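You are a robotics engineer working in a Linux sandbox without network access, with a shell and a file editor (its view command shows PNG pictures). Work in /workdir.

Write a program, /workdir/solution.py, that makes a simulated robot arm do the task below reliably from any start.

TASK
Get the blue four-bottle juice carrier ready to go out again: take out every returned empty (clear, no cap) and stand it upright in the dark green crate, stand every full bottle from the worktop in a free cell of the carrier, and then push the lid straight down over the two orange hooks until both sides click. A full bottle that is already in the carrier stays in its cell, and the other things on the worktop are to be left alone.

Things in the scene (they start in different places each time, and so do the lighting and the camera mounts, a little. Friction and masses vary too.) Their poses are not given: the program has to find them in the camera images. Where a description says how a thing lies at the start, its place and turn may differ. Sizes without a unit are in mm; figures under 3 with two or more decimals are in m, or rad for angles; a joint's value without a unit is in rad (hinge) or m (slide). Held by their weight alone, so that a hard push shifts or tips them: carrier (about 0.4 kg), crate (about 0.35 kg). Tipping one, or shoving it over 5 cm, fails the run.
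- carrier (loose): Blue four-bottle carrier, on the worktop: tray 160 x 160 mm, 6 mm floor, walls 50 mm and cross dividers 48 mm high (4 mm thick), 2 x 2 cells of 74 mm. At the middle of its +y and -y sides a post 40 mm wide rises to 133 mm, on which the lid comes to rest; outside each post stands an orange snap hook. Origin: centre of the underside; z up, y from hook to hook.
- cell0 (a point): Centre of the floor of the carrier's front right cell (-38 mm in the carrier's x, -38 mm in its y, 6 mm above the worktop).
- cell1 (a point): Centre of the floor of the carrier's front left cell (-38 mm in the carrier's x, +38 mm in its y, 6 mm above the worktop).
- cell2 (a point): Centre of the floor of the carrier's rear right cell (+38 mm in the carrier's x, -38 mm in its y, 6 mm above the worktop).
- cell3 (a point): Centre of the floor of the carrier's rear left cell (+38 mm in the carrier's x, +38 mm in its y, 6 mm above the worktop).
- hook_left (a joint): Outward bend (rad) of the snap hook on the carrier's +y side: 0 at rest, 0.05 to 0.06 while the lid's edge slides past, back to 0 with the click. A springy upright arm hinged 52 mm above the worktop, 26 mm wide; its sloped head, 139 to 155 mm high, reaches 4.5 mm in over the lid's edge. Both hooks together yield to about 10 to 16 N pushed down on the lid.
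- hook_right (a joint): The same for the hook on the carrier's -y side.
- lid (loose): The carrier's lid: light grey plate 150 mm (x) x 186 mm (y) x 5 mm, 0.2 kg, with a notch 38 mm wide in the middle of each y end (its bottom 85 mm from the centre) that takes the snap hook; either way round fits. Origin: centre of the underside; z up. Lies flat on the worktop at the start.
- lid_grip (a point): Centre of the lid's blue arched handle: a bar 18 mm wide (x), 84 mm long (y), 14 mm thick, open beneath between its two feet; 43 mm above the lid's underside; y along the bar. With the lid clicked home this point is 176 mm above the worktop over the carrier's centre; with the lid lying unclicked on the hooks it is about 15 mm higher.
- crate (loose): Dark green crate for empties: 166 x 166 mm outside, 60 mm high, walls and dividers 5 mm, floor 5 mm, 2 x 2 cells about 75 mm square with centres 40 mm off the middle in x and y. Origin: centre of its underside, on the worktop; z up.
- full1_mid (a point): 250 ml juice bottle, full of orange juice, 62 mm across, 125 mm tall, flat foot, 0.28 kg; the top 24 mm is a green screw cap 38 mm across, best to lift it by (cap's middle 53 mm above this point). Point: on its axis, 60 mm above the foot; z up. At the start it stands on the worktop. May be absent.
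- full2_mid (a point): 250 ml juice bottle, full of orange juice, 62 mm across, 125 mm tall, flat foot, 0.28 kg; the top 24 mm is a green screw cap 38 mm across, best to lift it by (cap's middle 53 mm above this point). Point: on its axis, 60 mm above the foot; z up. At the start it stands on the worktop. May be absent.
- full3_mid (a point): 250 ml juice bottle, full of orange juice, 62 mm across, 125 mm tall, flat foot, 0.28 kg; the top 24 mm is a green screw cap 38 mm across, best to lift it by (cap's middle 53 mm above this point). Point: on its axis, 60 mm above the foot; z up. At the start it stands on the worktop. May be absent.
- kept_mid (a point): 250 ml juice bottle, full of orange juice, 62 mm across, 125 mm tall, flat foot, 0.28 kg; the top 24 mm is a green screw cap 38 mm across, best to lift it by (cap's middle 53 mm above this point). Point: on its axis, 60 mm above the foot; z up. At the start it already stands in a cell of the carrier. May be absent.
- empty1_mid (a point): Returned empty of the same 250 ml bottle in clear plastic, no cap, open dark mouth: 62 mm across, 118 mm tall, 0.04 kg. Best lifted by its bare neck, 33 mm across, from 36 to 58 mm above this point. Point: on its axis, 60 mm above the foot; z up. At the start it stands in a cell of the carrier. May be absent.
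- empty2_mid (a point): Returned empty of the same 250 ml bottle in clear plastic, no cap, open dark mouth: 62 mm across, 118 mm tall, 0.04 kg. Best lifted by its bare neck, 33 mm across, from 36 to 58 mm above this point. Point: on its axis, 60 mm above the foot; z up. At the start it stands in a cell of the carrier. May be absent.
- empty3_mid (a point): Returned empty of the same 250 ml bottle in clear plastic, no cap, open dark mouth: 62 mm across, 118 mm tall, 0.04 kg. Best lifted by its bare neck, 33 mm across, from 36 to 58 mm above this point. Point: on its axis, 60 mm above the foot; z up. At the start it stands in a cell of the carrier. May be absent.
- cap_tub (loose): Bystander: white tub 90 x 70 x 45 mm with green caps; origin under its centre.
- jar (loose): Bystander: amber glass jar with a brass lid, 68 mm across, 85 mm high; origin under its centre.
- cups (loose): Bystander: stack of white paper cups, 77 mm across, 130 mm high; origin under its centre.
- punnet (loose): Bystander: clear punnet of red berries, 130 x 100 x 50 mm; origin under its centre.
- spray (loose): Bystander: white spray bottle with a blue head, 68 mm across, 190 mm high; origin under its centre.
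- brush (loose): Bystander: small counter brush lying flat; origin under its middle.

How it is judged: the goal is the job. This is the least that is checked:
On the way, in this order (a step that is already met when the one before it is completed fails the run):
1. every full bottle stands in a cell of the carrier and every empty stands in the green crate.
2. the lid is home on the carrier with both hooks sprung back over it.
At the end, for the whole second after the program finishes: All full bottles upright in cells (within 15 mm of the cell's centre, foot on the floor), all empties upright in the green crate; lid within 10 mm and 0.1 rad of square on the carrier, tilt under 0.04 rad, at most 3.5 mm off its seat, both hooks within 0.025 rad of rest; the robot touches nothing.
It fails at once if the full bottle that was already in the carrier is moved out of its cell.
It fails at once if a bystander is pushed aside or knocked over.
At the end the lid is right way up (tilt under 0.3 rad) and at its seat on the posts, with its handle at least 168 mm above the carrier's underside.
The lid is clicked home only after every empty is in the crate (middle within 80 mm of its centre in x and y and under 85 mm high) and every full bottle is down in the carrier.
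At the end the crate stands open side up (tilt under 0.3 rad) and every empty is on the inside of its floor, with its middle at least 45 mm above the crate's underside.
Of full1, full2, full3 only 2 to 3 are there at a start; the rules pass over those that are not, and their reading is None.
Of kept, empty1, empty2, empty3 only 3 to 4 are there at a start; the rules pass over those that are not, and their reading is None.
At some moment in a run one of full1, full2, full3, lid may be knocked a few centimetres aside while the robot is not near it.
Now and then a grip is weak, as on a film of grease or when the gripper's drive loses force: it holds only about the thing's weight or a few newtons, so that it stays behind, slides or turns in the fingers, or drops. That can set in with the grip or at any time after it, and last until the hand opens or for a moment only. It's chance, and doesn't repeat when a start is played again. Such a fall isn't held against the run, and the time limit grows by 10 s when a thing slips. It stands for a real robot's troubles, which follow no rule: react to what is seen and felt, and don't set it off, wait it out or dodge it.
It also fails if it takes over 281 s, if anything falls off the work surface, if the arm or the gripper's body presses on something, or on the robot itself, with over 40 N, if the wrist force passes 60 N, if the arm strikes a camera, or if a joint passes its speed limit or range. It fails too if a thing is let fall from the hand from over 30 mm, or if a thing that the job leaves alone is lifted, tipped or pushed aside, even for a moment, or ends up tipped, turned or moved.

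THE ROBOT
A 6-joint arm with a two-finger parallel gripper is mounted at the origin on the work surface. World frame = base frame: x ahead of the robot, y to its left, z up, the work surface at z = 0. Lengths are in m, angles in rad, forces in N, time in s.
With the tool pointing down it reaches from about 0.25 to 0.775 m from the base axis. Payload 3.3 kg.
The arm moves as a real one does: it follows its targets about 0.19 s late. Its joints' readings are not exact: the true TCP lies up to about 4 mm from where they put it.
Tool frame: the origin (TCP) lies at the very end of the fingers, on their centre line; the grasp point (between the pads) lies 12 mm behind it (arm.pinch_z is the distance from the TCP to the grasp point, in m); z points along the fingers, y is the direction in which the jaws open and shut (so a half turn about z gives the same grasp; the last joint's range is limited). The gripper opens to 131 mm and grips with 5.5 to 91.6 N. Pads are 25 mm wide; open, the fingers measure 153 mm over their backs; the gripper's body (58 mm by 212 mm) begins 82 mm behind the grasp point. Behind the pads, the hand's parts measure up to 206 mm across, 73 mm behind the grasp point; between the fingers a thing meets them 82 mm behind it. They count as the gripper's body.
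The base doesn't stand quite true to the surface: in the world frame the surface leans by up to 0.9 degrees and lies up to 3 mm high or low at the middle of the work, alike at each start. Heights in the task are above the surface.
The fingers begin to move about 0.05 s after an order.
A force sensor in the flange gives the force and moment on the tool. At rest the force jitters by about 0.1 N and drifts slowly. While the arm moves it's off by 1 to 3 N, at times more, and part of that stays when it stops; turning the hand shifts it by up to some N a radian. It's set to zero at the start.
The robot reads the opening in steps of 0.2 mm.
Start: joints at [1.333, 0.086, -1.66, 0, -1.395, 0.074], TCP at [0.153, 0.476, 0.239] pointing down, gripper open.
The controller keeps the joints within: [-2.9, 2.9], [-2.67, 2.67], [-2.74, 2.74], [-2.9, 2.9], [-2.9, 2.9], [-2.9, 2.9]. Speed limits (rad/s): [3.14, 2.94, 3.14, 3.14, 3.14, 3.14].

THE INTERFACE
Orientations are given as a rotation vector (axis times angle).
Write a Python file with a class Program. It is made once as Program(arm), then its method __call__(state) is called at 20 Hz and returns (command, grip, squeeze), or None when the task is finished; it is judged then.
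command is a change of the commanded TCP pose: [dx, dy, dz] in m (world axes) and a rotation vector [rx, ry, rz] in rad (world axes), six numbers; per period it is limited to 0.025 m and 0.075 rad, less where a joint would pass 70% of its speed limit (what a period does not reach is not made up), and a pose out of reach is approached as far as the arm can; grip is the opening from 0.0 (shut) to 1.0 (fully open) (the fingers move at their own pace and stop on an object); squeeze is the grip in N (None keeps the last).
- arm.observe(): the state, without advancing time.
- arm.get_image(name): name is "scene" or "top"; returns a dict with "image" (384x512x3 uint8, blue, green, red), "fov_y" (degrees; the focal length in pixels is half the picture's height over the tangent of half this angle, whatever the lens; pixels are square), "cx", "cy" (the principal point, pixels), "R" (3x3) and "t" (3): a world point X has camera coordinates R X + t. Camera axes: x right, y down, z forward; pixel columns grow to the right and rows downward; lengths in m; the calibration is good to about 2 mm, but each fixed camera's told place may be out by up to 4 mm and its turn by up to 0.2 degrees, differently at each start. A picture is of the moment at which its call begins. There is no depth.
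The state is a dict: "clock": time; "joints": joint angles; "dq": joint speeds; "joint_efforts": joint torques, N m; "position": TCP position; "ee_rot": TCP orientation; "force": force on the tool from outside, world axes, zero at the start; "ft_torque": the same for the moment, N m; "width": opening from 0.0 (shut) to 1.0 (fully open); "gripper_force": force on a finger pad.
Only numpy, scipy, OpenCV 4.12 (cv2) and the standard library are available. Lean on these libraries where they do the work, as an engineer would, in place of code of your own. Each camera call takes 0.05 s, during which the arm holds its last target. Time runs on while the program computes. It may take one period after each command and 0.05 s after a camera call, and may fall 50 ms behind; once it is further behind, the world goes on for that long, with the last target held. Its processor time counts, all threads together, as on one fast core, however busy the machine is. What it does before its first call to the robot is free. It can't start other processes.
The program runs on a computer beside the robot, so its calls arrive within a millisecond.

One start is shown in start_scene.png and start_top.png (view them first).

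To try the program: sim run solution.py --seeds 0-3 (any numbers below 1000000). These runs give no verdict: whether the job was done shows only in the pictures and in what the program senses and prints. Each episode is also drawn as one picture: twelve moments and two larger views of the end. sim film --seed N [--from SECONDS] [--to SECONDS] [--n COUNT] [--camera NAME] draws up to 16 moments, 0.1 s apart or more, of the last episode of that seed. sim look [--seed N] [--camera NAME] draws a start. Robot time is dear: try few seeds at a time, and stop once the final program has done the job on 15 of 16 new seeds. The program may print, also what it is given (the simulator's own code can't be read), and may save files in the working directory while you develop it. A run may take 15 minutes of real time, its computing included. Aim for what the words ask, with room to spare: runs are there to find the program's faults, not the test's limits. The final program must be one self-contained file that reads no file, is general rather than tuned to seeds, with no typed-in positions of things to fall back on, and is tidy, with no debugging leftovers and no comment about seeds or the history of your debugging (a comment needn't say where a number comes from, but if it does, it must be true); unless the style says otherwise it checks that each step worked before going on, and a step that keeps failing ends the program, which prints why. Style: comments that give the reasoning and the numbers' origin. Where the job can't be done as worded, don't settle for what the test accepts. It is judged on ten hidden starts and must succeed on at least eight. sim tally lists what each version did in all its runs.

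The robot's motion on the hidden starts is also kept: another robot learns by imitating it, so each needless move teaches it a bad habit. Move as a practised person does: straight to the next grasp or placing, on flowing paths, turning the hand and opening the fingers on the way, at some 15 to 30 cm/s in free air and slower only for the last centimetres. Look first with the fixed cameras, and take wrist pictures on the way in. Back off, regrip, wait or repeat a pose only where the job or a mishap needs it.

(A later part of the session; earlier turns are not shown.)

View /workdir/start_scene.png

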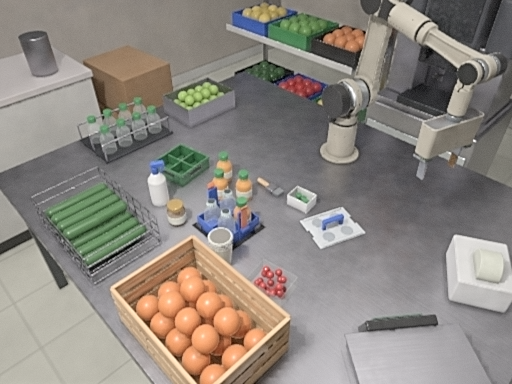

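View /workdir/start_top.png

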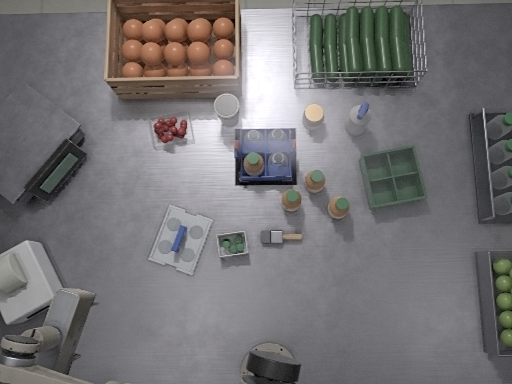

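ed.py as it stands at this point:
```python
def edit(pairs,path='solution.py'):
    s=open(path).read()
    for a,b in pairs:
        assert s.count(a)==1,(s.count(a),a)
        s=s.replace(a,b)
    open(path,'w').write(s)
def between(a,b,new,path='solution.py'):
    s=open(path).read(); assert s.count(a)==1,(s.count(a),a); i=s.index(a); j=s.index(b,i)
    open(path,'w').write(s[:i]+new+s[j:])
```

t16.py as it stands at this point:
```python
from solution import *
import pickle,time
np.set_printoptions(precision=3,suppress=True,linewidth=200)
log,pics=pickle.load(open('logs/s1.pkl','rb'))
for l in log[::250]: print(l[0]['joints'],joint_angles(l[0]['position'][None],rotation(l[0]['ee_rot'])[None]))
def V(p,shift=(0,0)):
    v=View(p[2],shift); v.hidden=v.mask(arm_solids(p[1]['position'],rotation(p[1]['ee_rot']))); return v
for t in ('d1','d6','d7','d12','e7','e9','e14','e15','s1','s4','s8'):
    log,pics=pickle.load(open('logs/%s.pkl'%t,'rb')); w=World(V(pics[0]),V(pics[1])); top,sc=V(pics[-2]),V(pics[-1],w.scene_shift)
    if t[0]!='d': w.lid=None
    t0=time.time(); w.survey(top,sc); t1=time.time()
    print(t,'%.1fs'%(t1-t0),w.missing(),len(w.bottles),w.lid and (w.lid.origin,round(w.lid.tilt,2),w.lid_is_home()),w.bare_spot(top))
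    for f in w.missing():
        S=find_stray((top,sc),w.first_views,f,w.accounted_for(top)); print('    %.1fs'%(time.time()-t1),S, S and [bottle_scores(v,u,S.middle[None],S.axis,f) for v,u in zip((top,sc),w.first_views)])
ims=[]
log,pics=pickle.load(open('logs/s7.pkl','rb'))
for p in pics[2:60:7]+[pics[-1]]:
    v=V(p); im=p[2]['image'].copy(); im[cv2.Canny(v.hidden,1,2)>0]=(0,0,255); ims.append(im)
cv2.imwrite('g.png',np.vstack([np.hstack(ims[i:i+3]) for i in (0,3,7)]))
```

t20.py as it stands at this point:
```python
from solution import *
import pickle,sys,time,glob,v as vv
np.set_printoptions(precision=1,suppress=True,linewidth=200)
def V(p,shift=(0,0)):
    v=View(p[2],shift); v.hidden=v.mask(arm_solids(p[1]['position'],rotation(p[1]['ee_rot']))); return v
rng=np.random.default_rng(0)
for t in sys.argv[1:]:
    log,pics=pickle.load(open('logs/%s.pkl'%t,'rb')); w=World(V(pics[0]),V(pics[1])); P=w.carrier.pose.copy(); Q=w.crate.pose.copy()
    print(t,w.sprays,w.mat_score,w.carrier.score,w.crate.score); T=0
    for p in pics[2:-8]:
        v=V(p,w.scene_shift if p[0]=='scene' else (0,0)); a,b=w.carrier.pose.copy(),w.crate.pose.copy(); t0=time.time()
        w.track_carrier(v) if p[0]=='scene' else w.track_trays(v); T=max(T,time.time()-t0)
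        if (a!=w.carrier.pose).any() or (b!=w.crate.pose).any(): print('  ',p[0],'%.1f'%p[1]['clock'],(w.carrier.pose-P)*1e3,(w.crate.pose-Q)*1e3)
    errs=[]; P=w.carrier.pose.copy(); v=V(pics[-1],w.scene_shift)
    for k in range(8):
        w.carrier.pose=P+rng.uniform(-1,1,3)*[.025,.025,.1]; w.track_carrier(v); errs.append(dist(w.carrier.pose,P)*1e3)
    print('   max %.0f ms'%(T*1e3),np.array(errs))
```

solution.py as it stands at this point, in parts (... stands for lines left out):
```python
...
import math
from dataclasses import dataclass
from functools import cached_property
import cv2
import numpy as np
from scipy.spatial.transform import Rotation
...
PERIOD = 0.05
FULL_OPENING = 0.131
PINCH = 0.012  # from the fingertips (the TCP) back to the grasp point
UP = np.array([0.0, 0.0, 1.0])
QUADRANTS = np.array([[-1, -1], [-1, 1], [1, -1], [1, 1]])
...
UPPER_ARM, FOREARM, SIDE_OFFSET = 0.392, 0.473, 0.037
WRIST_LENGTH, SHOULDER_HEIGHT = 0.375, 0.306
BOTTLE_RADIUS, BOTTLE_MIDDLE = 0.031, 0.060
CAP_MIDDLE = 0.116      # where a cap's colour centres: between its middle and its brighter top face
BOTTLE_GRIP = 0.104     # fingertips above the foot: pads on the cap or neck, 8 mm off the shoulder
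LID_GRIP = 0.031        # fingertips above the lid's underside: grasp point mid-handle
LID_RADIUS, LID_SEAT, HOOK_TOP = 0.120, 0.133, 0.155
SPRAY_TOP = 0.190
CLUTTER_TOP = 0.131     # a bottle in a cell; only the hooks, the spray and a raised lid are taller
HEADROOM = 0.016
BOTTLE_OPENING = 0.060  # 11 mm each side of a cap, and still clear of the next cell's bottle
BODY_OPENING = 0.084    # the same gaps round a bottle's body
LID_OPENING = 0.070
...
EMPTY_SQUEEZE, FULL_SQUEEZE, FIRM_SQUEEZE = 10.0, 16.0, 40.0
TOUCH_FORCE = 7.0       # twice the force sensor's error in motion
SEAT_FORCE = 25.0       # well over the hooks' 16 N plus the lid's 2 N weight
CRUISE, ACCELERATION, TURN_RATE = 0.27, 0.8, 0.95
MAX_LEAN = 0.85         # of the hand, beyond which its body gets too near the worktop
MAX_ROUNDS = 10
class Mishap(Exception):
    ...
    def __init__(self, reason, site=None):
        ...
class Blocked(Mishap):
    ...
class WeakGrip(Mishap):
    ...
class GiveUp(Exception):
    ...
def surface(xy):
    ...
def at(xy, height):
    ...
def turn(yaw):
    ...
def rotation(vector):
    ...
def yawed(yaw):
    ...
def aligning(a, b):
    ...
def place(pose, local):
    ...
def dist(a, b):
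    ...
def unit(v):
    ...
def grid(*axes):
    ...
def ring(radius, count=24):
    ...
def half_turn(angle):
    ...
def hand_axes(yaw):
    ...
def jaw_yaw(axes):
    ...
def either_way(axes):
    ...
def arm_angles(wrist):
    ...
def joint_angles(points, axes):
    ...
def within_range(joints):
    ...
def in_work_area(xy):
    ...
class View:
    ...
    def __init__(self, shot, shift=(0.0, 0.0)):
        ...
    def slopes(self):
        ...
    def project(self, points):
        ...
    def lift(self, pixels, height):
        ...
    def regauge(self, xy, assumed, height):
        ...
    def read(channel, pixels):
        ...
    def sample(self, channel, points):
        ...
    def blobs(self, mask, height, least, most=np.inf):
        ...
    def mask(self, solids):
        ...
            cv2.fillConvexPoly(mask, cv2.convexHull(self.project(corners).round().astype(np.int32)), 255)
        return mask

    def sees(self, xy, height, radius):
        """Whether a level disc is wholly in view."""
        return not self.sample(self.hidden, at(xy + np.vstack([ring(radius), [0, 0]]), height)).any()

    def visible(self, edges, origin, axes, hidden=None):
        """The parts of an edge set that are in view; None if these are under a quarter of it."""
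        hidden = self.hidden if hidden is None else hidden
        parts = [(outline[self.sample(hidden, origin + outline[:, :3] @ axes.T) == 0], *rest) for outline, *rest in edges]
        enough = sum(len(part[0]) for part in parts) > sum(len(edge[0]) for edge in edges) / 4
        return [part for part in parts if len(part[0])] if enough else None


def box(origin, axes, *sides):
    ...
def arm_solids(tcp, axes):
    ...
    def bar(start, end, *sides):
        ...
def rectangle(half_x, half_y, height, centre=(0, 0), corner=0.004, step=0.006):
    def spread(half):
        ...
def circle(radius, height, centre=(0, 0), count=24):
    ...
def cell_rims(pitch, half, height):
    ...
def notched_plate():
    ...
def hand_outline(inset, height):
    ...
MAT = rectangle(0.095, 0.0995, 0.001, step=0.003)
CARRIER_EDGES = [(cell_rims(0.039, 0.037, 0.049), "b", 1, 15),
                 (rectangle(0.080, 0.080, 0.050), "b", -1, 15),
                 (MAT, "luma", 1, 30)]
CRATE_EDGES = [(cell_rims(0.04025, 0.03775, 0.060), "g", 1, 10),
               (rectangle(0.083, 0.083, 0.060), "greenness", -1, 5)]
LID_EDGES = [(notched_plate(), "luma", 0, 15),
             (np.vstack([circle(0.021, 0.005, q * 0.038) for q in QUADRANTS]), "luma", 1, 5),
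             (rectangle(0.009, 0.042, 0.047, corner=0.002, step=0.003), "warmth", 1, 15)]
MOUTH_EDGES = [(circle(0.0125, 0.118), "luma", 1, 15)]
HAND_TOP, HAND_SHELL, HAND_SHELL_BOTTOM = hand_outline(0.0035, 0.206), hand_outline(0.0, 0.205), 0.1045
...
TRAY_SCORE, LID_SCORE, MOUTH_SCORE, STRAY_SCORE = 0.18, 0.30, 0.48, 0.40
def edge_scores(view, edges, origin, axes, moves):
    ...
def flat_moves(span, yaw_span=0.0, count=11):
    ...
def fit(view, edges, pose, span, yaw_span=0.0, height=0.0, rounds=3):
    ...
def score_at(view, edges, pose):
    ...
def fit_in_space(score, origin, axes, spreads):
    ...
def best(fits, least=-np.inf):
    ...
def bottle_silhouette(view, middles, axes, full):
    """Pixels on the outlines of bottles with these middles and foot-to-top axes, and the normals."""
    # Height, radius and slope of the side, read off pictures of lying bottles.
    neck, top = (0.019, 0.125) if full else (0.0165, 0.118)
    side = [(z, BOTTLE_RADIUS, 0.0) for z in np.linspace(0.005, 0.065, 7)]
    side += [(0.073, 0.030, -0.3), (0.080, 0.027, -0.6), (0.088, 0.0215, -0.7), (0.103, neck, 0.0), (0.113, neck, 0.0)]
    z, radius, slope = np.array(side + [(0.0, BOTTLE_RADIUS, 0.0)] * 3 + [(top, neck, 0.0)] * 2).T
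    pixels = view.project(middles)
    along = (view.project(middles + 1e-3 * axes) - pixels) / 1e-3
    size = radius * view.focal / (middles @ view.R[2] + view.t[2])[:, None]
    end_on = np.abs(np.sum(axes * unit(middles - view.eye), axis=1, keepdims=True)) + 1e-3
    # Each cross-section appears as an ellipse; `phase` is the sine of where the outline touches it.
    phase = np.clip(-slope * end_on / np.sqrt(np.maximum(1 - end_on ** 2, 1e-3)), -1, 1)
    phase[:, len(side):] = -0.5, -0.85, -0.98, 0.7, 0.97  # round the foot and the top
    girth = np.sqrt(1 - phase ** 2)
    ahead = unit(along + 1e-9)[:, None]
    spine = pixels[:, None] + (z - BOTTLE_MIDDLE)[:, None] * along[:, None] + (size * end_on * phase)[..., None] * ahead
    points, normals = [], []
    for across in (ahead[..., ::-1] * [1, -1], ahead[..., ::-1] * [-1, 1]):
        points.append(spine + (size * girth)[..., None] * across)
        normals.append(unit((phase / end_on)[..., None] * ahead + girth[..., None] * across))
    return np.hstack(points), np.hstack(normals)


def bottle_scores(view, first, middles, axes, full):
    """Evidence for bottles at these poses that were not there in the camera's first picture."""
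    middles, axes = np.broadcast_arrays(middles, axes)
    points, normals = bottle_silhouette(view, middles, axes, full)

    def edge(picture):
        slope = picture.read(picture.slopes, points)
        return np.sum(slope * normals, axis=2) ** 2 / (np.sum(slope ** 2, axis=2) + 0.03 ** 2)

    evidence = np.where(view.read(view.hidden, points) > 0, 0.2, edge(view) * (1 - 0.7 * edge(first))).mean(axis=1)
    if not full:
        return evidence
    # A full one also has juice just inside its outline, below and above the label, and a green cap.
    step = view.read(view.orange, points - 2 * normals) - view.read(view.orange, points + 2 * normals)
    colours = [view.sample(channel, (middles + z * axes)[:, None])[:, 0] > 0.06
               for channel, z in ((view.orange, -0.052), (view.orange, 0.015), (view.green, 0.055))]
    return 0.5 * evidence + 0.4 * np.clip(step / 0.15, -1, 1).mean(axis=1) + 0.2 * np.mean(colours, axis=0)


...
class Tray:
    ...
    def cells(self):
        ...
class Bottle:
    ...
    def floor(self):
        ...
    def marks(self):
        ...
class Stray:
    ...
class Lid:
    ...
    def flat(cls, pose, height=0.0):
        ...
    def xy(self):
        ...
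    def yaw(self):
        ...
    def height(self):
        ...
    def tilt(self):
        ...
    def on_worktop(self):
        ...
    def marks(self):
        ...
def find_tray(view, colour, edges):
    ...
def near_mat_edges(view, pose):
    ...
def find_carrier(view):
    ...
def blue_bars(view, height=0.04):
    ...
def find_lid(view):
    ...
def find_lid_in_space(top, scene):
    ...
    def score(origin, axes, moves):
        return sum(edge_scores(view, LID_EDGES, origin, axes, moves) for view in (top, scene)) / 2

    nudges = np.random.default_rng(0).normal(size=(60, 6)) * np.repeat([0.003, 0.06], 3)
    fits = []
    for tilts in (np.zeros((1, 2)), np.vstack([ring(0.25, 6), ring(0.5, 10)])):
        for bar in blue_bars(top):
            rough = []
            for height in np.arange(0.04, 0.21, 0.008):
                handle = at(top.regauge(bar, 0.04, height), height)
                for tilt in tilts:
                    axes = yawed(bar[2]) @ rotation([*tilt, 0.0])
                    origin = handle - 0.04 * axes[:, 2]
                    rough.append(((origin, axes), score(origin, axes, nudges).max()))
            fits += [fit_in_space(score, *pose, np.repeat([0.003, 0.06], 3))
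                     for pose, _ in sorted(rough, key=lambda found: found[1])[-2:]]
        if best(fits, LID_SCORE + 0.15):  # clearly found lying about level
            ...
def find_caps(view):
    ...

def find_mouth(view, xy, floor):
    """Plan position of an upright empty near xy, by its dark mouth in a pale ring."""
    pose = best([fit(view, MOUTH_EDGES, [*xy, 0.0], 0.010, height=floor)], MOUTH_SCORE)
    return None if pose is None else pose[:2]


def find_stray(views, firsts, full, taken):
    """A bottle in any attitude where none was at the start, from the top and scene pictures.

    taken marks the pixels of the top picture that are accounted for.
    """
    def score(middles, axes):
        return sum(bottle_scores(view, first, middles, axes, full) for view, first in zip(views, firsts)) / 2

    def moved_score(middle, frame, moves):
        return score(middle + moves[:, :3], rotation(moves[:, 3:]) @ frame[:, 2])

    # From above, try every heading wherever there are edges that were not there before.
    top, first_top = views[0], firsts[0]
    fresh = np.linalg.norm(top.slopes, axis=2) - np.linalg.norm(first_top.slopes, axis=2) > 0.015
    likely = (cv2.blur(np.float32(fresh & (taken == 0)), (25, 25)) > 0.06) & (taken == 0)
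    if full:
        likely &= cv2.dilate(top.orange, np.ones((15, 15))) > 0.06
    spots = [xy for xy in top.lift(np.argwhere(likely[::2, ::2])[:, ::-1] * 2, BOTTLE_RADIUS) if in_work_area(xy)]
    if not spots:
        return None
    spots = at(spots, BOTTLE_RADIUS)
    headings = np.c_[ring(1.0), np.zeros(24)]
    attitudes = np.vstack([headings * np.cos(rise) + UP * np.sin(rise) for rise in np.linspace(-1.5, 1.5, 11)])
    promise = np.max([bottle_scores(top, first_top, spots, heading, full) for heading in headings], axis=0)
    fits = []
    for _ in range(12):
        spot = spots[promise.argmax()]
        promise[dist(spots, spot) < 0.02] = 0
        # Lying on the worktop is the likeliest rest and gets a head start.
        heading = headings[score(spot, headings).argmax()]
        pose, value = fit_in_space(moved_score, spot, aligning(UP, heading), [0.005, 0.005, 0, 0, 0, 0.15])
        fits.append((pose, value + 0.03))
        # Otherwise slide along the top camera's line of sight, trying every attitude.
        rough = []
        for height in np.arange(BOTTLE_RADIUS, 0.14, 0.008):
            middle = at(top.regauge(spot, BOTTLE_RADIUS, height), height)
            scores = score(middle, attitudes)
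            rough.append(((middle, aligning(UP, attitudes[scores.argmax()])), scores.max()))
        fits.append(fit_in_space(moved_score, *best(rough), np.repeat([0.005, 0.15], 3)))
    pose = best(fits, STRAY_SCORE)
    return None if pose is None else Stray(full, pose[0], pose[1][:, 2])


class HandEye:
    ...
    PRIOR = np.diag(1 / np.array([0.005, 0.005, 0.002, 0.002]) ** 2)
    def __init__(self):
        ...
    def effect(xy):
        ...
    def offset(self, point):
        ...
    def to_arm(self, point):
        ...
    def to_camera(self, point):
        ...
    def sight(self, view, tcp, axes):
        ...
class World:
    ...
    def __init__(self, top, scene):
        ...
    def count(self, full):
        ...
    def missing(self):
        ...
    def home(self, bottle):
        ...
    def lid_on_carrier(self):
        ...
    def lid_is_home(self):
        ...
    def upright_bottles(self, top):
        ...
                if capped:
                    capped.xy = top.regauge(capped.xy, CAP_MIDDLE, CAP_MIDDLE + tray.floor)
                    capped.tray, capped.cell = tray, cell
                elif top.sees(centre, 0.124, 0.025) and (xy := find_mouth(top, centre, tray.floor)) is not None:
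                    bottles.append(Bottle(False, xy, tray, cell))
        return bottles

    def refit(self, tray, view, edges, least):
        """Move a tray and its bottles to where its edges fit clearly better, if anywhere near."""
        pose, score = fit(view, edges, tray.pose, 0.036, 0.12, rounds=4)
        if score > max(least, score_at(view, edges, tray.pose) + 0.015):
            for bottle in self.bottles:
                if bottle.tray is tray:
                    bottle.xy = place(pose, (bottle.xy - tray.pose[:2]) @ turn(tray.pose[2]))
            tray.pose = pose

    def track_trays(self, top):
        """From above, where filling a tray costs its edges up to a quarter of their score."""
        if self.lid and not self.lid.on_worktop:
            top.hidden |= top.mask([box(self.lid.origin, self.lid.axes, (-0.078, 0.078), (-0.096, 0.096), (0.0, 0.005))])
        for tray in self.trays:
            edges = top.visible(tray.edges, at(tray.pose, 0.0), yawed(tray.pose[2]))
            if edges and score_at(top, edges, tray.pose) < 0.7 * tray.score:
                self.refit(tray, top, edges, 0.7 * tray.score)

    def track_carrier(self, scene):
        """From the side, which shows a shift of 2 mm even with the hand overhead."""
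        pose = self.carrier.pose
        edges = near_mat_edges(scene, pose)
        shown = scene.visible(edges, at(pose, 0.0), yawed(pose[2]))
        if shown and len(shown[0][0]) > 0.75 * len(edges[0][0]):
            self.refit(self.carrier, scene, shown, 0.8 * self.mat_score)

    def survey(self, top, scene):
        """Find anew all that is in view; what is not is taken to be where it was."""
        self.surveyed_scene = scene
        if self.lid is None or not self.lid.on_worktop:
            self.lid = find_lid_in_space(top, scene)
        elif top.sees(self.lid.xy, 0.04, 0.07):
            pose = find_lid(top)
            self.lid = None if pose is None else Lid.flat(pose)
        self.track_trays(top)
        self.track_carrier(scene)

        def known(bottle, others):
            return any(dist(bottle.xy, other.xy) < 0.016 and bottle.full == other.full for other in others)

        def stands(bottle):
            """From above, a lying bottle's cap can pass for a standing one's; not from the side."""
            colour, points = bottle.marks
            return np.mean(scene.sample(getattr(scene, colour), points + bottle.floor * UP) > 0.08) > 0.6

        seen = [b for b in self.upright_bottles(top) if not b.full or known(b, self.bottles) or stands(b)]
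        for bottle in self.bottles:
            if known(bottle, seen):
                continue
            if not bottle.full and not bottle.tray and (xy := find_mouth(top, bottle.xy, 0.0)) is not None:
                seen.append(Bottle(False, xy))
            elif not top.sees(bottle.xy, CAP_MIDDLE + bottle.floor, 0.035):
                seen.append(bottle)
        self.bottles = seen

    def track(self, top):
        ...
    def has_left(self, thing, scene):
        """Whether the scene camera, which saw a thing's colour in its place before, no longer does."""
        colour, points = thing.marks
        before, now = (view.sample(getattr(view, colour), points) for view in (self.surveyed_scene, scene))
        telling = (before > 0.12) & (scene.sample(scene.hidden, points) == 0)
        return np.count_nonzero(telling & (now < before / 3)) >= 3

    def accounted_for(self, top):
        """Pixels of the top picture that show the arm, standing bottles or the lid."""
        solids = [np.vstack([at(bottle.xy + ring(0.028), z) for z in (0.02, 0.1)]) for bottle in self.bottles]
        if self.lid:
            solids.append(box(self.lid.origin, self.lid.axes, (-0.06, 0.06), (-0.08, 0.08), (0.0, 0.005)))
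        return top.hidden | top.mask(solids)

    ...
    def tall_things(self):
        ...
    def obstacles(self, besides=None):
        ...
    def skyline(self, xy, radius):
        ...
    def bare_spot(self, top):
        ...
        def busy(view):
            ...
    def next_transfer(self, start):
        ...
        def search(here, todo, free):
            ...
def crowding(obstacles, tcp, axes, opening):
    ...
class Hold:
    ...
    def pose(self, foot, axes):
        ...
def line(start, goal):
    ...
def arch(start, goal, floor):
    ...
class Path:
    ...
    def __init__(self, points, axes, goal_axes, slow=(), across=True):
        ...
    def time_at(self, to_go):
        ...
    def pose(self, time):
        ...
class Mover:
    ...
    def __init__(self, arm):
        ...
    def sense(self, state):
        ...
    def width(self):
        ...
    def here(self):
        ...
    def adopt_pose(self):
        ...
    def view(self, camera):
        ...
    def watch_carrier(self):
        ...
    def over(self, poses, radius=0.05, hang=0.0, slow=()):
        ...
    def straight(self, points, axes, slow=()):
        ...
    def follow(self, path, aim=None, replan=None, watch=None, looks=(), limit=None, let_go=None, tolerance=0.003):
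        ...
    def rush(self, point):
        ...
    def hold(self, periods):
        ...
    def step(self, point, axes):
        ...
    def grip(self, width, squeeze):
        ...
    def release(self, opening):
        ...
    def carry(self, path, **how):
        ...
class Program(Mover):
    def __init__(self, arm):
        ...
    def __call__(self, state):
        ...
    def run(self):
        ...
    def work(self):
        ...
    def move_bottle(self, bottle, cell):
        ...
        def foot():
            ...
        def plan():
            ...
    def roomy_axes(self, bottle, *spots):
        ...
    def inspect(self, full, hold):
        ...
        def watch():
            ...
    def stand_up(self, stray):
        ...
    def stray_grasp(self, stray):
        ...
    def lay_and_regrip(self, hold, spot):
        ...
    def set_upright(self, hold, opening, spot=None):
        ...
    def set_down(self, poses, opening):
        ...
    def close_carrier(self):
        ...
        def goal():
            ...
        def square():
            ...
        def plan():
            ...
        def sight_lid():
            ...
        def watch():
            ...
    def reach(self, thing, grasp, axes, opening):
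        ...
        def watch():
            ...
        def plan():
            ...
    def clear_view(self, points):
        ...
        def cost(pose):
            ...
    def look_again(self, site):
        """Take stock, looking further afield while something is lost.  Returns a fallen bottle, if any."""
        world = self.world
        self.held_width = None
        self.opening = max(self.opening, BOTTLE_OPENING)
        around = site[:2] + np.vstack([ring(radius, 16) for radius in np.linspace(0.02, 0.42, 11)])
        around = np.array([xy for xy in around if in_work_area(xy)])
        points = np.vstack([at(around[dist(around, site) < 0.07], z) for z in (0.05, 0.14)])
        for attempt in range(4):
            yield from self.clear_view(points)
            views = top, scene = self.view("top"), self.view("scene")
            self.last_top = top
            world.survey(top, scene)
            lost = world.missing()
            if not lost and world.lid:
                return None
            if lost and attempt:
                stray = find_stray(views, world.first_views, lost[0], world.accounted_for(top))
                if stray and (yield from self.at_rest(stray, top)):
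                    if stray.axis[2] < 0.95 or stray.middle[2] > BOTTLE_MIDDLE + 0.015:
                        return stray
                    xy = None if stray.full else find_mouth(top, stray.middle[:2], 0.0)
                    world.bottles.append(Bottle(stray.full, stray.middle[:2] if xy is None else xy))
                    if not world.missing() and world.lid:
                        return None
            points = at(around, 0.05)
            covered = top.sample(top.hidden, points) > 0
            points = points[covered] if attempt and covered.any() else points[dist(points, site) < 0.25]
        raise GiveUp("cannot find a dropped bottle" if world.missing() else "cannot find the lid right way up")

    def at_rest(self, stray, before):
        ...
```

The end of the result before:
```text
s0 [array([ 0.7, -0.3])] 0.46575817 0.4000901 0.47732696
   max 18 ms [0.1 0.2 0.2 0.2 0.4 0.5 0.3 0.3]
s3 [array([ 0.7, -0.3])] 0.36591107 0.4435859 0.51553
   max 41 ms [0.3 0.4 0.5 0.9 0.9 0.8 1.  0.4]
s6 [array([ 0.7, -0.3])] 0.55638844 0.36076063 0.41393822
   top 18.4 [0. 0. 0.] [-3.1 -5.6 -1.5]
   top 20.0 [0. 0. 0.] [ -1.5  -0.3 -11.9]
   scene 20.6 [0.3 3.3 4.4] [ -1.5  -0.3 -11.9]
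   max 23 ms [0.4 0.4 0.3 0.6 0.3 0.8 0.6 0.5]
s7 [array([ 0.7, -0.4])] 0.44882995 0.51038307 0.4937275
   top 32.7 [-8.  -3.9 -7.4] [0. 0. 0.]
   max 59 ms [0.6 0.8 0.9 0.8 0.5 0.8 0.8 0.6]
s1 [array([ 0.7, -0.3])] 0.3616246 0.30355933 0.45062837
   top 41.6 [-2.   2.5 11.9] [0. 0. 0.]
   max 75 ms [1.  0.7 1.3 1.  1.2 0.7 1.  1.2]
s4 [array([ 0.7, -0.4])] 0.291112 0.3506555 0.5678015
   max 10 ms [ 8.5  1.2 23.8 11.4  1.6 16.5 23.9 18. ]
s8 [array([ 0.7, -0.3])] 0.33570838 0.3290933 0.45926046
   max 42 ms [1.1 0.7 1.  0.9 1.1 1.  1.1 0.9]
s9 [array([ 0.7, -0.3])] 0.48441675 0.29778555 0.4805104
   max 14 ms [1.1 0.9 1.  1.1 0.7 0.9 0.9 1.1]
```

```bash
cd /workdir && python - <<'E'
from ed import *
between('    def refit(self','    def survey(','''    def refit(self, tray, view, edges, least):
        """Move a tray and its bottles to where its edges score at least this, if anywhere near."""
        pose, score = fit(view, edges, tray.pose, 0.036, 0.12, rounds=4)
        if score > least:
            for bottle in self.bottles:
                if bottle.tray is tray:
                    bottle.xy = place(pose, (bottle.xy - tray.pose[:2]) @ turn(tray.pose[2]))
            tray.pose = pose

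    def track_trays(self, top):
        """From above, where filling a tray costs its edges up to a quarter of their score."""
        if self.lid and not self.lid.on_worktop:
            top.hidden |= top.mask([box(self.lid.origin, self.lid.axes, (-0.078, 0.078), (-0.096, 0.096), (0.0, 0.005))])
        for tray in self.trays:
            edges = top.visible(tray.edges, at(tray.pose, 0.0), yawed(tray.pose[2]), share=0.55)
            if edges and (score := score_at(top, edges, tray.pose)) < 0.7 * tray.score:
                self.refit(tray, top, edges, max(0.7 * tray.score, 1.25 * score))

    def track_carrier(self, scene):
        """From the side, which shows a shift of 2 mm even with the hand overhead."""
        pose = self.carrier.pose
        edges = scene.visible(near_mat_edges(scene, pose), at(pose, 0.0), yawed(pose[2]), share=0.75)
        if edges:
            self.refit(self.carrier, scene, edges, max(0.7 * self.mat_score, score_at(scene, edges, pose) + 0.015))

''')
edit([('''    def visible(self, edges, origin, axes, hidden=None):
        """The parts of an edge set that are in view; None if these are under a quarter of it."""''','''    def visible(self, edges, origin, axes, hidden=None, share=0.25):
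        """The parts of an edge set that are in view; None if these are too small a share of it."""'''),
('> sum(len(edge[0]) for edge in edges) / 4','> share * sum(len(edge[0]) for edge in edges)')])
E
python t20.py s0 s3 s6 s7 s1 s4 s8 s9
cat > t21.py <<'E'
from solution import *
import solution as S
import pickle,sys,time,glob
np.set_printoptions(precision=3,suppress=True,linewidth=200)
def V(p,shift=(0,0)):
    v=View(p[2],shift); v.hidden=v.mask(arm_solids(p[1]['position'],rotation(p[1]['ee_rot']))); return v
_f=S.fit_in_space
def f(*a):
    r=_f(*a); sc.append(r[1]); return r
S.fit_in_space=f
for t in sys.argv[1:]:
    log,pics=pickle.load(open('logs/%s.pkl'%t,'rb')); w=World(V(pics[0]),V(pics[1])); sc=[]
    t0=time.time(); top,scene=V(pics[-2]),V(pics[-1],w.scene_shift); w.track_carrier(scene); l=w.lid=find_lid_in_space(top,scene)
    print(t,'%.1fs'%(time.time()-t0),np.array(sc),l and ((l.xy-w.carrier.pose[:2])*1e3,'h %.1f'%(l.height*1e3),l.axes[2,:2],w.lid_is_home()))
E
python t21.py s0 s3 s6 s7 s1 s4 s8 e7 e9 e14 e15
```

```text
s0 [array([ 0.7, -0.3])] 0.46575817 0.4000901 0.47732696
   max 15 ms [0.1 0.2 0.2 0.2 0.4 0.5 0.3 0.3]
s3 [array([ 0.7, -0.3])] 0.36591107 0.4435859 0.51553
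   max 50 ms [0.3 0.4 0.5 0.9 0.9 0.8 1.  0.4]
s6 [array([ 0.7, -0.3])] 0.55638844 0.36076063 0.41393822
   scene 20.6 [0.3 3.3 4.4] [0. 0. 0.]
   max 13 ms [0.4 0.4 0.3 0.6 0.3 0.8 0.6 0.5]
s7 [array([ 0.7, -0.4])] 0.44882995 0.51038307 0.4937275
   top 32.7 [-8.  -3.9 -7.4] [0. 0. 0.]
   max 57 ms [0.6 0.8 0.9 0.8 0.5 0.8 0.8 0.6]
s1 [array([ 0.7, -0.3])] 0.3616246 0.30355933 0.45062837
   top 41.6 [-2.   2.5 11.9] [0. 0. 0.]
   max 87 ms [1.  0.7 1.3 1.  1.2 0.7 1.  1.2]
s4 [array([ 0.7, -0.4])] 0.291112 0.3506555 0.5678015
   max 12 ms [ 8.5  1.2  2.1  1.8  1.6 16.5  2.   1.6]
s8 [array([ 0.7, -0.3])] 0.33570838 0.3290933 0.45926046
   max 26 ms [1.1 0.7 1.  0.9 1.1 1.  1.1 0.9]
s9 [array([ 0.7, -0.3])] 0.48441675 0.29778555 0.4805104
   max 8 ms [1.1 0.9 1.  1.1 0.7 0.9 0.9 1.1]
s0 0.6s [0.212 0.232 0.487 0.487 0.137 0.136 0.134 0.136] (array([-0.374, -0.37 ]), 'h 132.2', array([ 0.017, -0.004]), np.True_)
s3 0.4s [0.217 0.222 0.521 0.52  0.14  0.144] (array([ 0.153, -1.005]), 'h 131.8', array([0.024, 0.008]), np.True_)
s6 3.7s [0.155 0.16  0.442 0.443 0.145 0.157 0.216 0.242 0.381 0.359 0.155 0.162] (array([ 0.985, -0.099]), 'h 134.3', array([ 0.035, -0.003]), np.True_)
s7 0.5s [0.209 0.208 0.526 0.525 0.126 0.127 0.161 0.181] (array([-0.302, -0.208]), 'h 131.2', array([0.035, 0.012]), np.True_)
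s1 0.5s [0.187 0.18  0.53  0.53  0.148 0.163] (array([ 0.442, -2.242]), 'h 132.9', array([0.002, 0.002]), np.True_)
s4 0.4s [0.144 0.158 0.536 0.535 0.142 0.14 ] (array([-0.215, -1.928]), 'h 132.8', array([-0.007,  0.02 ]), np.True_)
s8 3.7s [0.124 0.137 0.429 0.429 0.116 0.111 0.203 0.183 0.342 0.362 0.121 0.127] (array([-0.279,  0.819]), 'h 132.8', array([0.005, 0.002]), np.True_)
e7 2.6s [0.132 0.13  0.156 0.149 0.145 0.174 0.192 0.189] None
e9 1.2s [0.148 0.149 0.134 0.143] None
e14 0.3s [0.452 0.455 0.133 0.133] (array([ -53.395, -168.92 ]), 'h 28.8', array([ 0.022, -0.212]), np.False_)
e15 0.0s [] None
```

```bash
cd /workdir && python - <<'E'
from ed import *
edit([('LID_SCORE + 0.15):  #','LID_SCORE + 0.08):  #'),
('''    step = view.read(view.orange, points - 2 * normals) - view.read(view.orange, points + 2 * normals)
    colours = [view.sample(channel, (middles + z * axes)[:, None])[:, 0] > 0.06
               for channel, z in ((view.orange, -0.052), (view.orange, 0.015), (view.green, 0.055))]
    return 0.5 * evidence + 0.4 * np.clip(step / 0.15, -1, 1).mean(axis=1) + 0.2 * np.mean(colours, axis=0)
''','''
    def colour(picture):
        step = picture.read(picture.orange, points - 2 * normals) - picture.read(picture.orange, points + 2 * normals)
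        patches = [picture.sample(channel, (middles + z * axes)[:, None])[:, 0] > 0.06
                   for channel, z in ((picture.orange, -0.052), (picture.orange, 0.015), (picture.green, 0.055))]
        return 0.4 * np.clip(step / 0.15, -1, 1).mean(axis=1) + 0.2 * np.mean(patches, axis=0)

    return 0.5 * evidence + colour(view) - 0.7 * np.maximum(colour(first), 0)


def ground_gap(middles, axes):
    """Height above the worktop of a bottle's lowest point: on its foot, its shoulder or its top."""
    rise = axes[..., 2, None]
    rims = np.array([-0.060, 0.012, 0.060]) * rise - np.array([0.031, 0.031, 0.018]) * np.sqrt(np.maximum(1 - rise ** 2, 0))
    return middles[..., 2] - surface(middles) + rims.min(axis=-1)
'''),
('''def find_stray(views, firsts, full, taken):
    """A bottle in any attitude where none was at the start, from the top and scene pictures.

    taken marks the pixels of the top picture that are accounted for.
    """
    def score(middles, axes):
        return sum(bottle_scores(view, first, middles, axes, full) for view, first in zip(views, firsts)) / 2
''','''def find_stray(views, firsts, full, taken, props):
    """A bottle in any attitude where none was at the start, from the top and scene pictures.

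    taken marks the pixels of the top picture that are accounted for; props are the plan
    positions of the things that can hold a bottle off the worktop.
    """
    def score(middles, axes):
        gap = ground_gap(middles, axes)
        propped = dist(middles[..., None, :], props).min(axis=-1) < 0.14
        unlikely = 15 * np.maximum(-gap - 0.002, 0) + np.where(propped, 0, 8 * np.maximum(gap - 0.004, 0))
        return sum(bottle_scores(view, first, middles, axes, full) for view, first in zip(views, firsts)) / 2 - unlikely
'''),
('find_stray(views, world.first_views, lost[0], world.accounted_for(top))','find_stray(views, world.first_views, lost[0], world.accounted_for(top), world.props())'),
('''    def accounted_for(self, top):''','''    def props(self):
        return np.array([tray.pose[:2] for tray in self.trays] + ([self.lid.xy] if self.lid else []))

    def accounted_for(self, top):'''),
])
E
cat > t16.py <<'E'
from solution import *
import solution as S
import pickle,time,sys
np.set_printoptions(precision=3,suppress=True,linewidth=200)
def V(p,shift=(0,0)):
    v=View(p[2],shift); v.hidden=v.mask(arm_solids(p[1]['position'],rotation(p[1]['ee_rot']))); return v
_f=S.fit_in_space
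def f(*a):
    r=_f(*a); sc.append((r[1],r[0][0],r[0][1][:,2])); return r
S.fit_in_space=f
ims=[]
for t in sys.argv[1:]:
    sc=[]
    log,pics=pickle.load(open('logs/%s.pkl'%t,'rb')); w=World(V(pics[0]),V(pics[1])); top,scn=V(pics[-2]),V(pics[-1],w.scene_shift)
    if t[0]!='d': w.lid=None
    w.survey(top,scn); t1=time.time()
    print(t,w.missing(),len(w.bottles))
    for fl in w.missing()[:1]:
        sc=[]; s=find_stray((top,scn),w.first_views,fl,w.accounted_for(top),w.props()); print('    %.1fs'%(time.time()-t1),s)
        for x in sorted(sc,key=lambda x:-x[0])[:6]: print('       %.2f'%x[0],x[1],x[2])
        if s:
          for v,p in ((top,pics[-2]),(scn,pics[-1])):
            im=cv2.resize(p[2]['image'],None,fx=4,fy=4,interpolation=2); P=bottle_silhouette(v,s.middle[None],s.axis[None],fl)[0][0]
            for q in P: cv2.circle(im,tuple(((q+.5)*4).astype(int)),2,(0,0,255),-1)
            ims.append(cv2.getRectSubPix(im,(380,380),tuple(P.mean(0)*4)))
while len(ims)%4: ims.append(ims[0]*0)
cv2.imwrite('g.png',np.vstack([np.hstack(ims[i:i+4]) for i in range(0,len(ims),4)]))
E
python t16.py d1 d6 d7 d12 e7 e9 e14 e15
```

View /workdir/g.png

```text
d1 [True] 6
    3.7s Stray(full=True, middle=array([ 0.439, -0.028,  0.05 ]), axis=array([0.719, 0.572, 0.395]))
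       0.60 [ 0.439 -0.028  0.05 ] [0.719 0.572 0.395]
       0.54 [ 0.436 -0.033  0.031] [0.794 0.608 0.   ]
       0.54 [ 0.436 -0.033  0.031] [0.794 0.608 0.   ]
       0.54 [ 0.408 -0.044  0.04 ] [-0.783 -0.449 -0.43 ]
       0.53 [ 0.406 -0.055  0.034] [-0.803 -0.555 -0.217]
       0.53 [ 0.438 -0.034  0.03 ] [0.861 0.508 0.   ]
d6 [True] 5
    3.8s Stray(full=True, middle=array([ 0.724, -0.245,  0.041]), axis=array([0.851, 0.471, 0.232]))
       0.58 [ 0.724 -0.245  0.041] [0.851 0.471 0.232]
       0.57 [ 0.728 -0.243  0.034] [ 0.874  0.355 -0.332]
       0.56 [ 0.726 -0.253  0.03 ] [ 0.948  0.177 -0.265]
       0.53 [ 0.728 -0.245  0.03 ] [0.88  0.474 0.   ]
       0.53 [ 0.728 -0.245  0.03 ] [0.88  0.475 0.   ]
       0.53 [ 0.722 -0.254  0.03 ] [0.981 0.195 0.   ]
d7 [True] 5
    3.7s Stray(full=True, middle=array([0.454, 0.135, 0.078]), axis=array([-0.197,  0.582, -0.789]))
       0.72 [0.454 0.135 0.078] [-0.197  0.582 -0.789]
       0.69 [0.471 0.119 0.065] [ 0.254  0.245 -0.936]
       0.63 [0.442 0.089 0.09 ] [-0.547 -0.544 -0.636]
       0.63 [0.455 0.144 0.09 ] [-0.049  0.811 -0.583]
       0.62 [0.449 0.144 0.075] [-0.247  0.615 -0.749]
       0.62 [0.484 0.123 0.135] [0.629 0.428 0.649]
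d12 [True] 6
    3.5s Stray(full=True, middle=array([ 0.498, -0.077,  0.03 ]), axis=array([-0.944,  0.331,  0.   ]))
       0.56 [ 0.498 -0.077  0.03 ] [-0.946  0.324 -0.028]
       0.56 [ 0.498 -0.077  0.03 ] [-0.944  0.331  0.   ]
       0.56 [ 0.498 -0.077  0.03 ] [-0.943  0.332  0.   ]
       0.53 [ 0.495 -0.074  0.038] [-0.93   0.332  0.16 ]
       0.52 [ 0.496 -0.086  0.03 ] [-0.999  0.009 -0.034]
       0.51 [ 0.497 -0.086  0.03 ] [-1.    0.01  0.  ]
e7 [False] 3
    3.3s Stray(full=False, middle=array([ 0.381, -0.261,  0.029]), axis=array([0.999, 0.042, 0.   ]))
       0.49 [0.517 0.091 0.065] [0.368 0.71  0.6  ]
       0.48 [ 0.432 -0.33   0.075] [ 0.171 -0.985 -0.004]
       0.48 [ 0.426 -0.287  0.057] [-0.058  0.724 -0.688]
       0.48 [ 0.426 -0.302  0.078] [-0.119 -0.991 -0.052]
       0.47 [0.514 0.061 0.044] [-0.092 -0.982 -0.168]
       0.47 [ 0.381 -0.261  0.029] [0.999 0.042 0.   ]
e9 [False] 4
    3.4s Stray(full=False, middle=array([0.48 , 0.376, 0.078]), axis=array([-0.987, -0.162,  0.006]))
       0.67 [0.48  0.376 0.078] [-0.987 -0.162  0.006]
       0.55 [0.648 0.086 0.106] [-0.309 -0.004  0.951]
       0.52 [0.684 0.055 0.058] [-0.612  0.648 -0.453]
       0.52 [0.691 0.031 0.072] [-0.524  0.686 -0.505]
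       0.51 [0.525 0.386 0.078] [0.974 0.227 0.019]
       0.51 [0.698 0.014 0.057] [ 0.277 -0.952  0.13 ]
e14 [False] 6
    3.2s Stray(full=False, middle=array([0.154, 0.353, 0.032]), axis=array([1.   , 0.028, 0.   ]))
       0.63 [0.154 0.353 0.034] [0.999 0.033 0.025]
       0.62 [0.154 0.353 0.032] [1.    0.028 0.   ]
       0.53 [0.442 0.51  0.057] [0.785 0.619 0.016]
       0.52 [0.453 0.514 0.069] [0.784 0.618 0.063]
       0.52 [0.578 0.142 0.076] [-0.188  0.025  0.982]
       0.49 [0.422 0.503 0.033] [0.793 0.609 0.   ]
e15 [False] 5
    3.4s Stray(full=False, middle=array([ 0.679, -0.244,  0.034]), axis=array([-0.515, -0.818, -0.256]))
       0.51 [ 0.679 -0.244  0.034] [-0.515 -0.818 -0.256]
       0.48 [0.564 0.386 0.061] [-0.878  0.163 -0.451]
       0.48 [0.605 0.38  0.079] [ 0.896 -0.078  0.436]
       0.45 [ 0.741 -0.134  0.063] [0.207 0.745 0.634]
       0.44 [0.537 0.153 0.097] [-0.591 -0.452 -0.669]
       0.42 [ 0.707 -0.184  0.06 ] [0.072 0.829 0.555]
```

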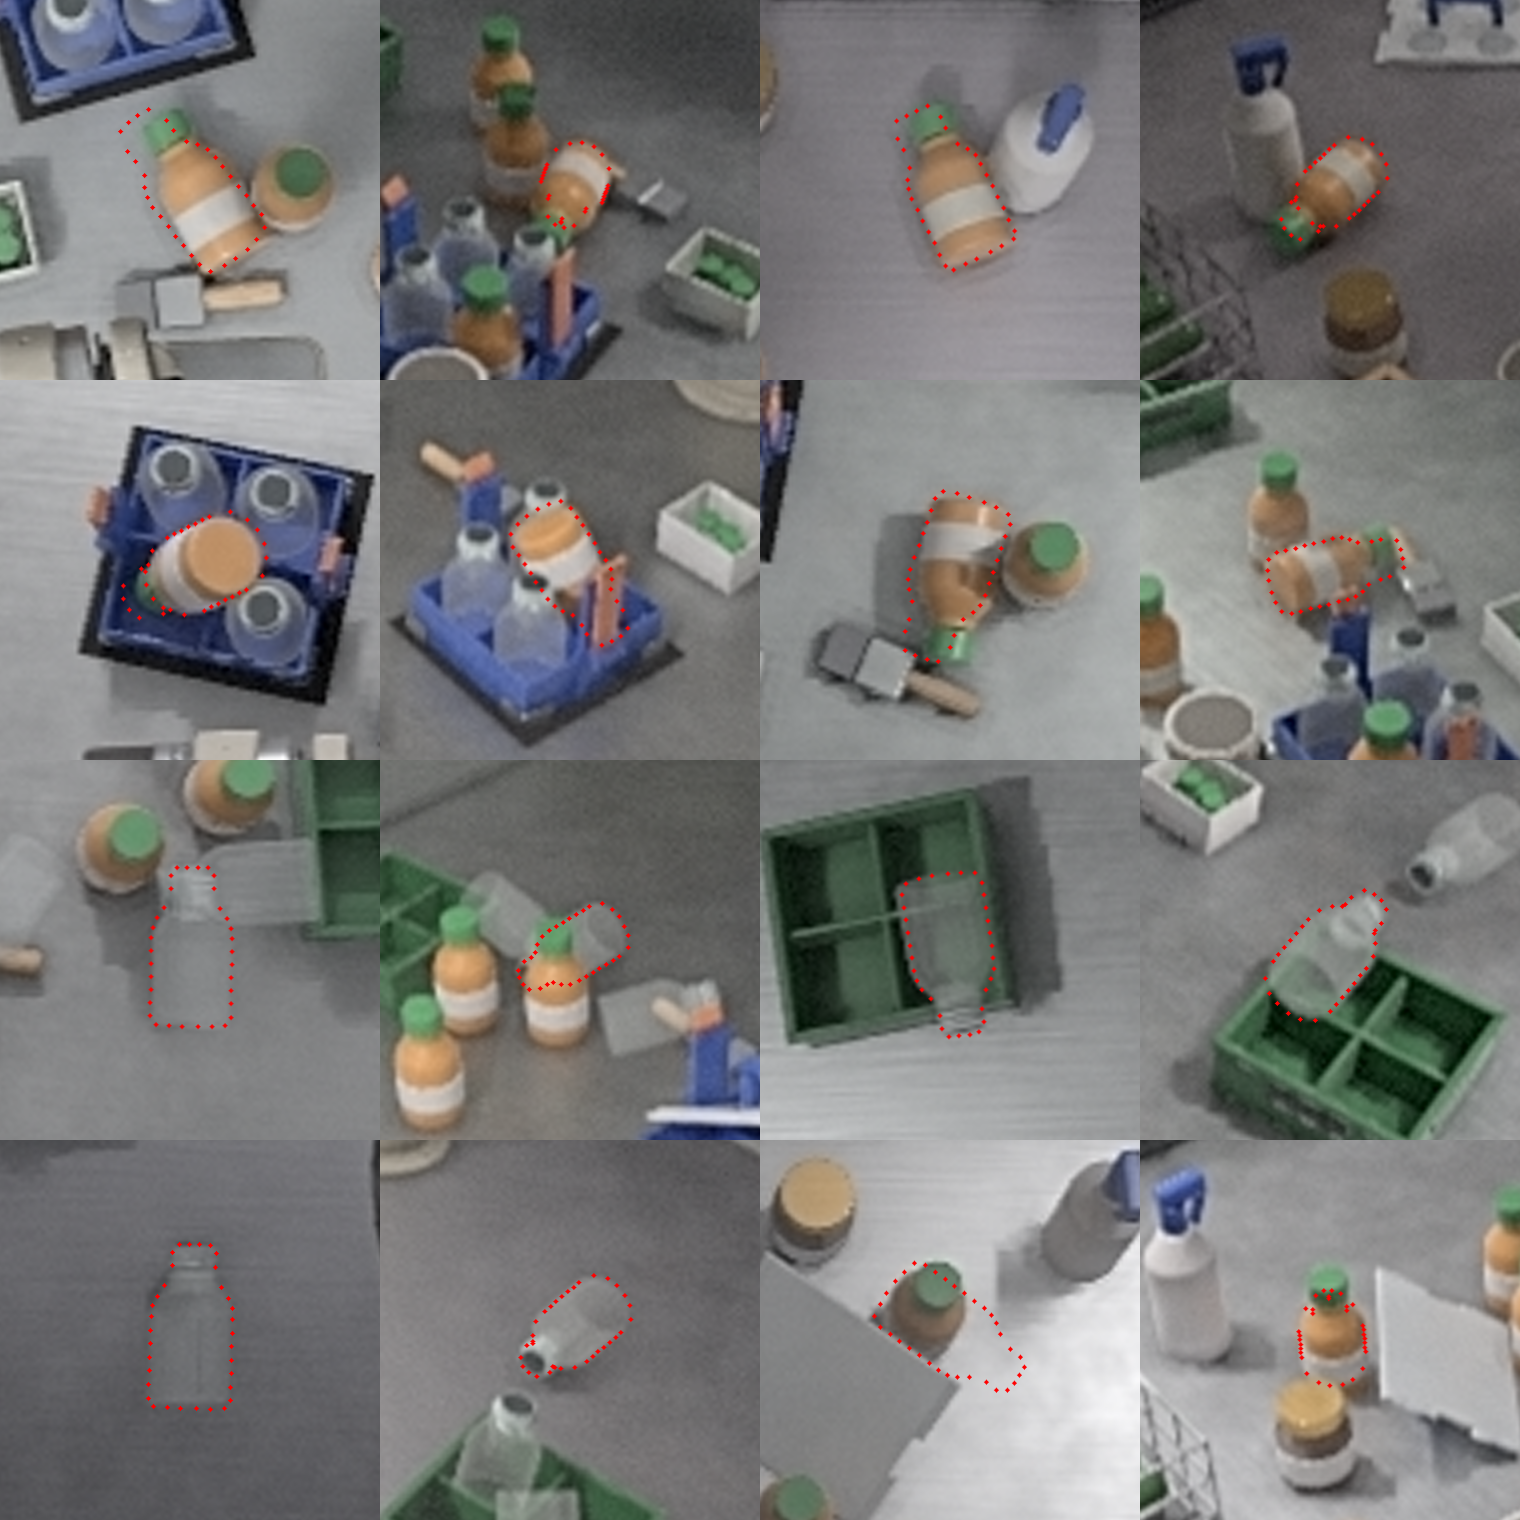

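```bash
cd /workdir && python - <<'E'
from ed import *
between('    # A full one also has juice just inside','\n\ndef ground_gap','''    # A full one also has juice just inside its outline, except at the label, and a green cap.
    label, cap = (heights > 0.02) & (heights < 0.06), heights > 0.1

    def colour(picture):
        def step(channel, where):
            inner, outer = (picture.read(channel, points[:, where] + side * normals[:, where]) for side in (-1.5, 1.5))
            return np.mean((inner - outer) / (np.abs(inner - outer) + 0.08), axis=1)

        return 0.5 * step(picture.orange, ~label & ~cap) + 0.3 * step(picture.green, cap)

    return 0.5 * evidence + colour(view) - 0.7 * np.maximum(colour(first), 0)
''')
edit([('''    return np.hstack(points), np.hstack(normals)''','''    return np.hstack(points), np.hstack(normals), np.tile(z, 2)'''),
('''    points, normals = bottle_silhouette''','''    points, normals, heights = bottle_silhouette'''),
('''    """Pixels on the outlines of bottles with these middles and foot-to-top axes, and the normals."""''','''    """Outlines of bottles with these middles and foot-to-top axes: pixels, normals, heights on the bottle."""''')])
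E
python t16.py d1 d6 d7 d12
```

View /workdir/g.png

```text
d1 [True] 6
    4.0s Stray(full=True, middle=array([ 0.437, -0.032,  0.045]), axis=array([0.902, 0.395, 0.175]))
       0.63 [ 0.437 -0.032  0.045] [0.902 0.395 0.175]
       0.55 [ 0.438 -0.037  0.031] [0.891 0.454 0.   ]
       0.55 [ 0.438 -0.037  0.03 ] [0.892 0.452 0.   ]
       0.44 [ 0.41  -0.044  0.049] [-0.565 -0.584 -0.582]
       0.38 [ 0.39  -0.055  0.036] [-0.939 -0.337  0.07 ]
       0.38 [ 0.424 -0.071  0.035] [ 0.426 -0.868 -0.255]
d6 [True] 5
    4.6s Stray(full=True, middle=array([ 0.728, -0.248,  0.036]), axis=array([0.924, 0.376, 0.066]))
       0.69 [ 0.728 -0.248  0.036] [0.924 0.376 0.066]
       0.69 [ 0.728 -0.248  0.036] [0.926 0.374 0.051]
       0.66 [ 0.729 -0.249  0.03 ] [0.93  0.367 0.   ]
       0.66 [ 0.729 -0.249  0.029] [0.931 0.366 0.   ]
       0.55 [ 0.732 -0.238  0.047] [ 0.864 -0.007 -0.503]
       0.47 [ 0.566 -0.026  0.073] [ 0.06  -0.715  0.697]
d7 [True] 5
    4.0s Stray(full=True, middle=array([0.453, 0.138, 0.076]), axis=array([-0.185,  0.54 , -0.821]))
       0.74 [0.453 0.138 0.076] [-0.185  0.54  -0.821]
       0.74 [0.453 0.138 0.076] [-0.183  0.541 -0.821]
       0.74 [0.453 0.138 0.075] [-0.18   0.54  -0.822]
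       0.63 [0.472 0.123 0.067] [ 0.236  0.284 -0.929]
       0.55 [0.461 0.146 0.088] [ 0.093  0.858 -0.505]
       0.53 [0.486 0.13  0.095] [0.812 0.558 0.173]
d12 [True] 6
    4.4s Stray(full=True, middle=array([ 0.494, -0.084,  0.03 ]), axis=array([-0.989,  0.146,  0.   ]))
       0.62 [ 0.494 -0.084  0.03 ] [-0.989  0.145  0.004]
       0.62 [ 0.494 -0.084  0.03 ] [-0.989  0.146  0.   ]
       0.53 [ 0.494 -0.078  0.03 ] [-1.     0.022  0.   ]
       0.52 [ 0.494 -0.076  0.029] [-1.    -0.028 -0.007]
       0.41 [ 0.703 -0.111  0.065] [0.299 0.387 0.872]
       0.39 [ 0.531 -0.088  0.032] [ 0.986 -0.168 -0.005]
```

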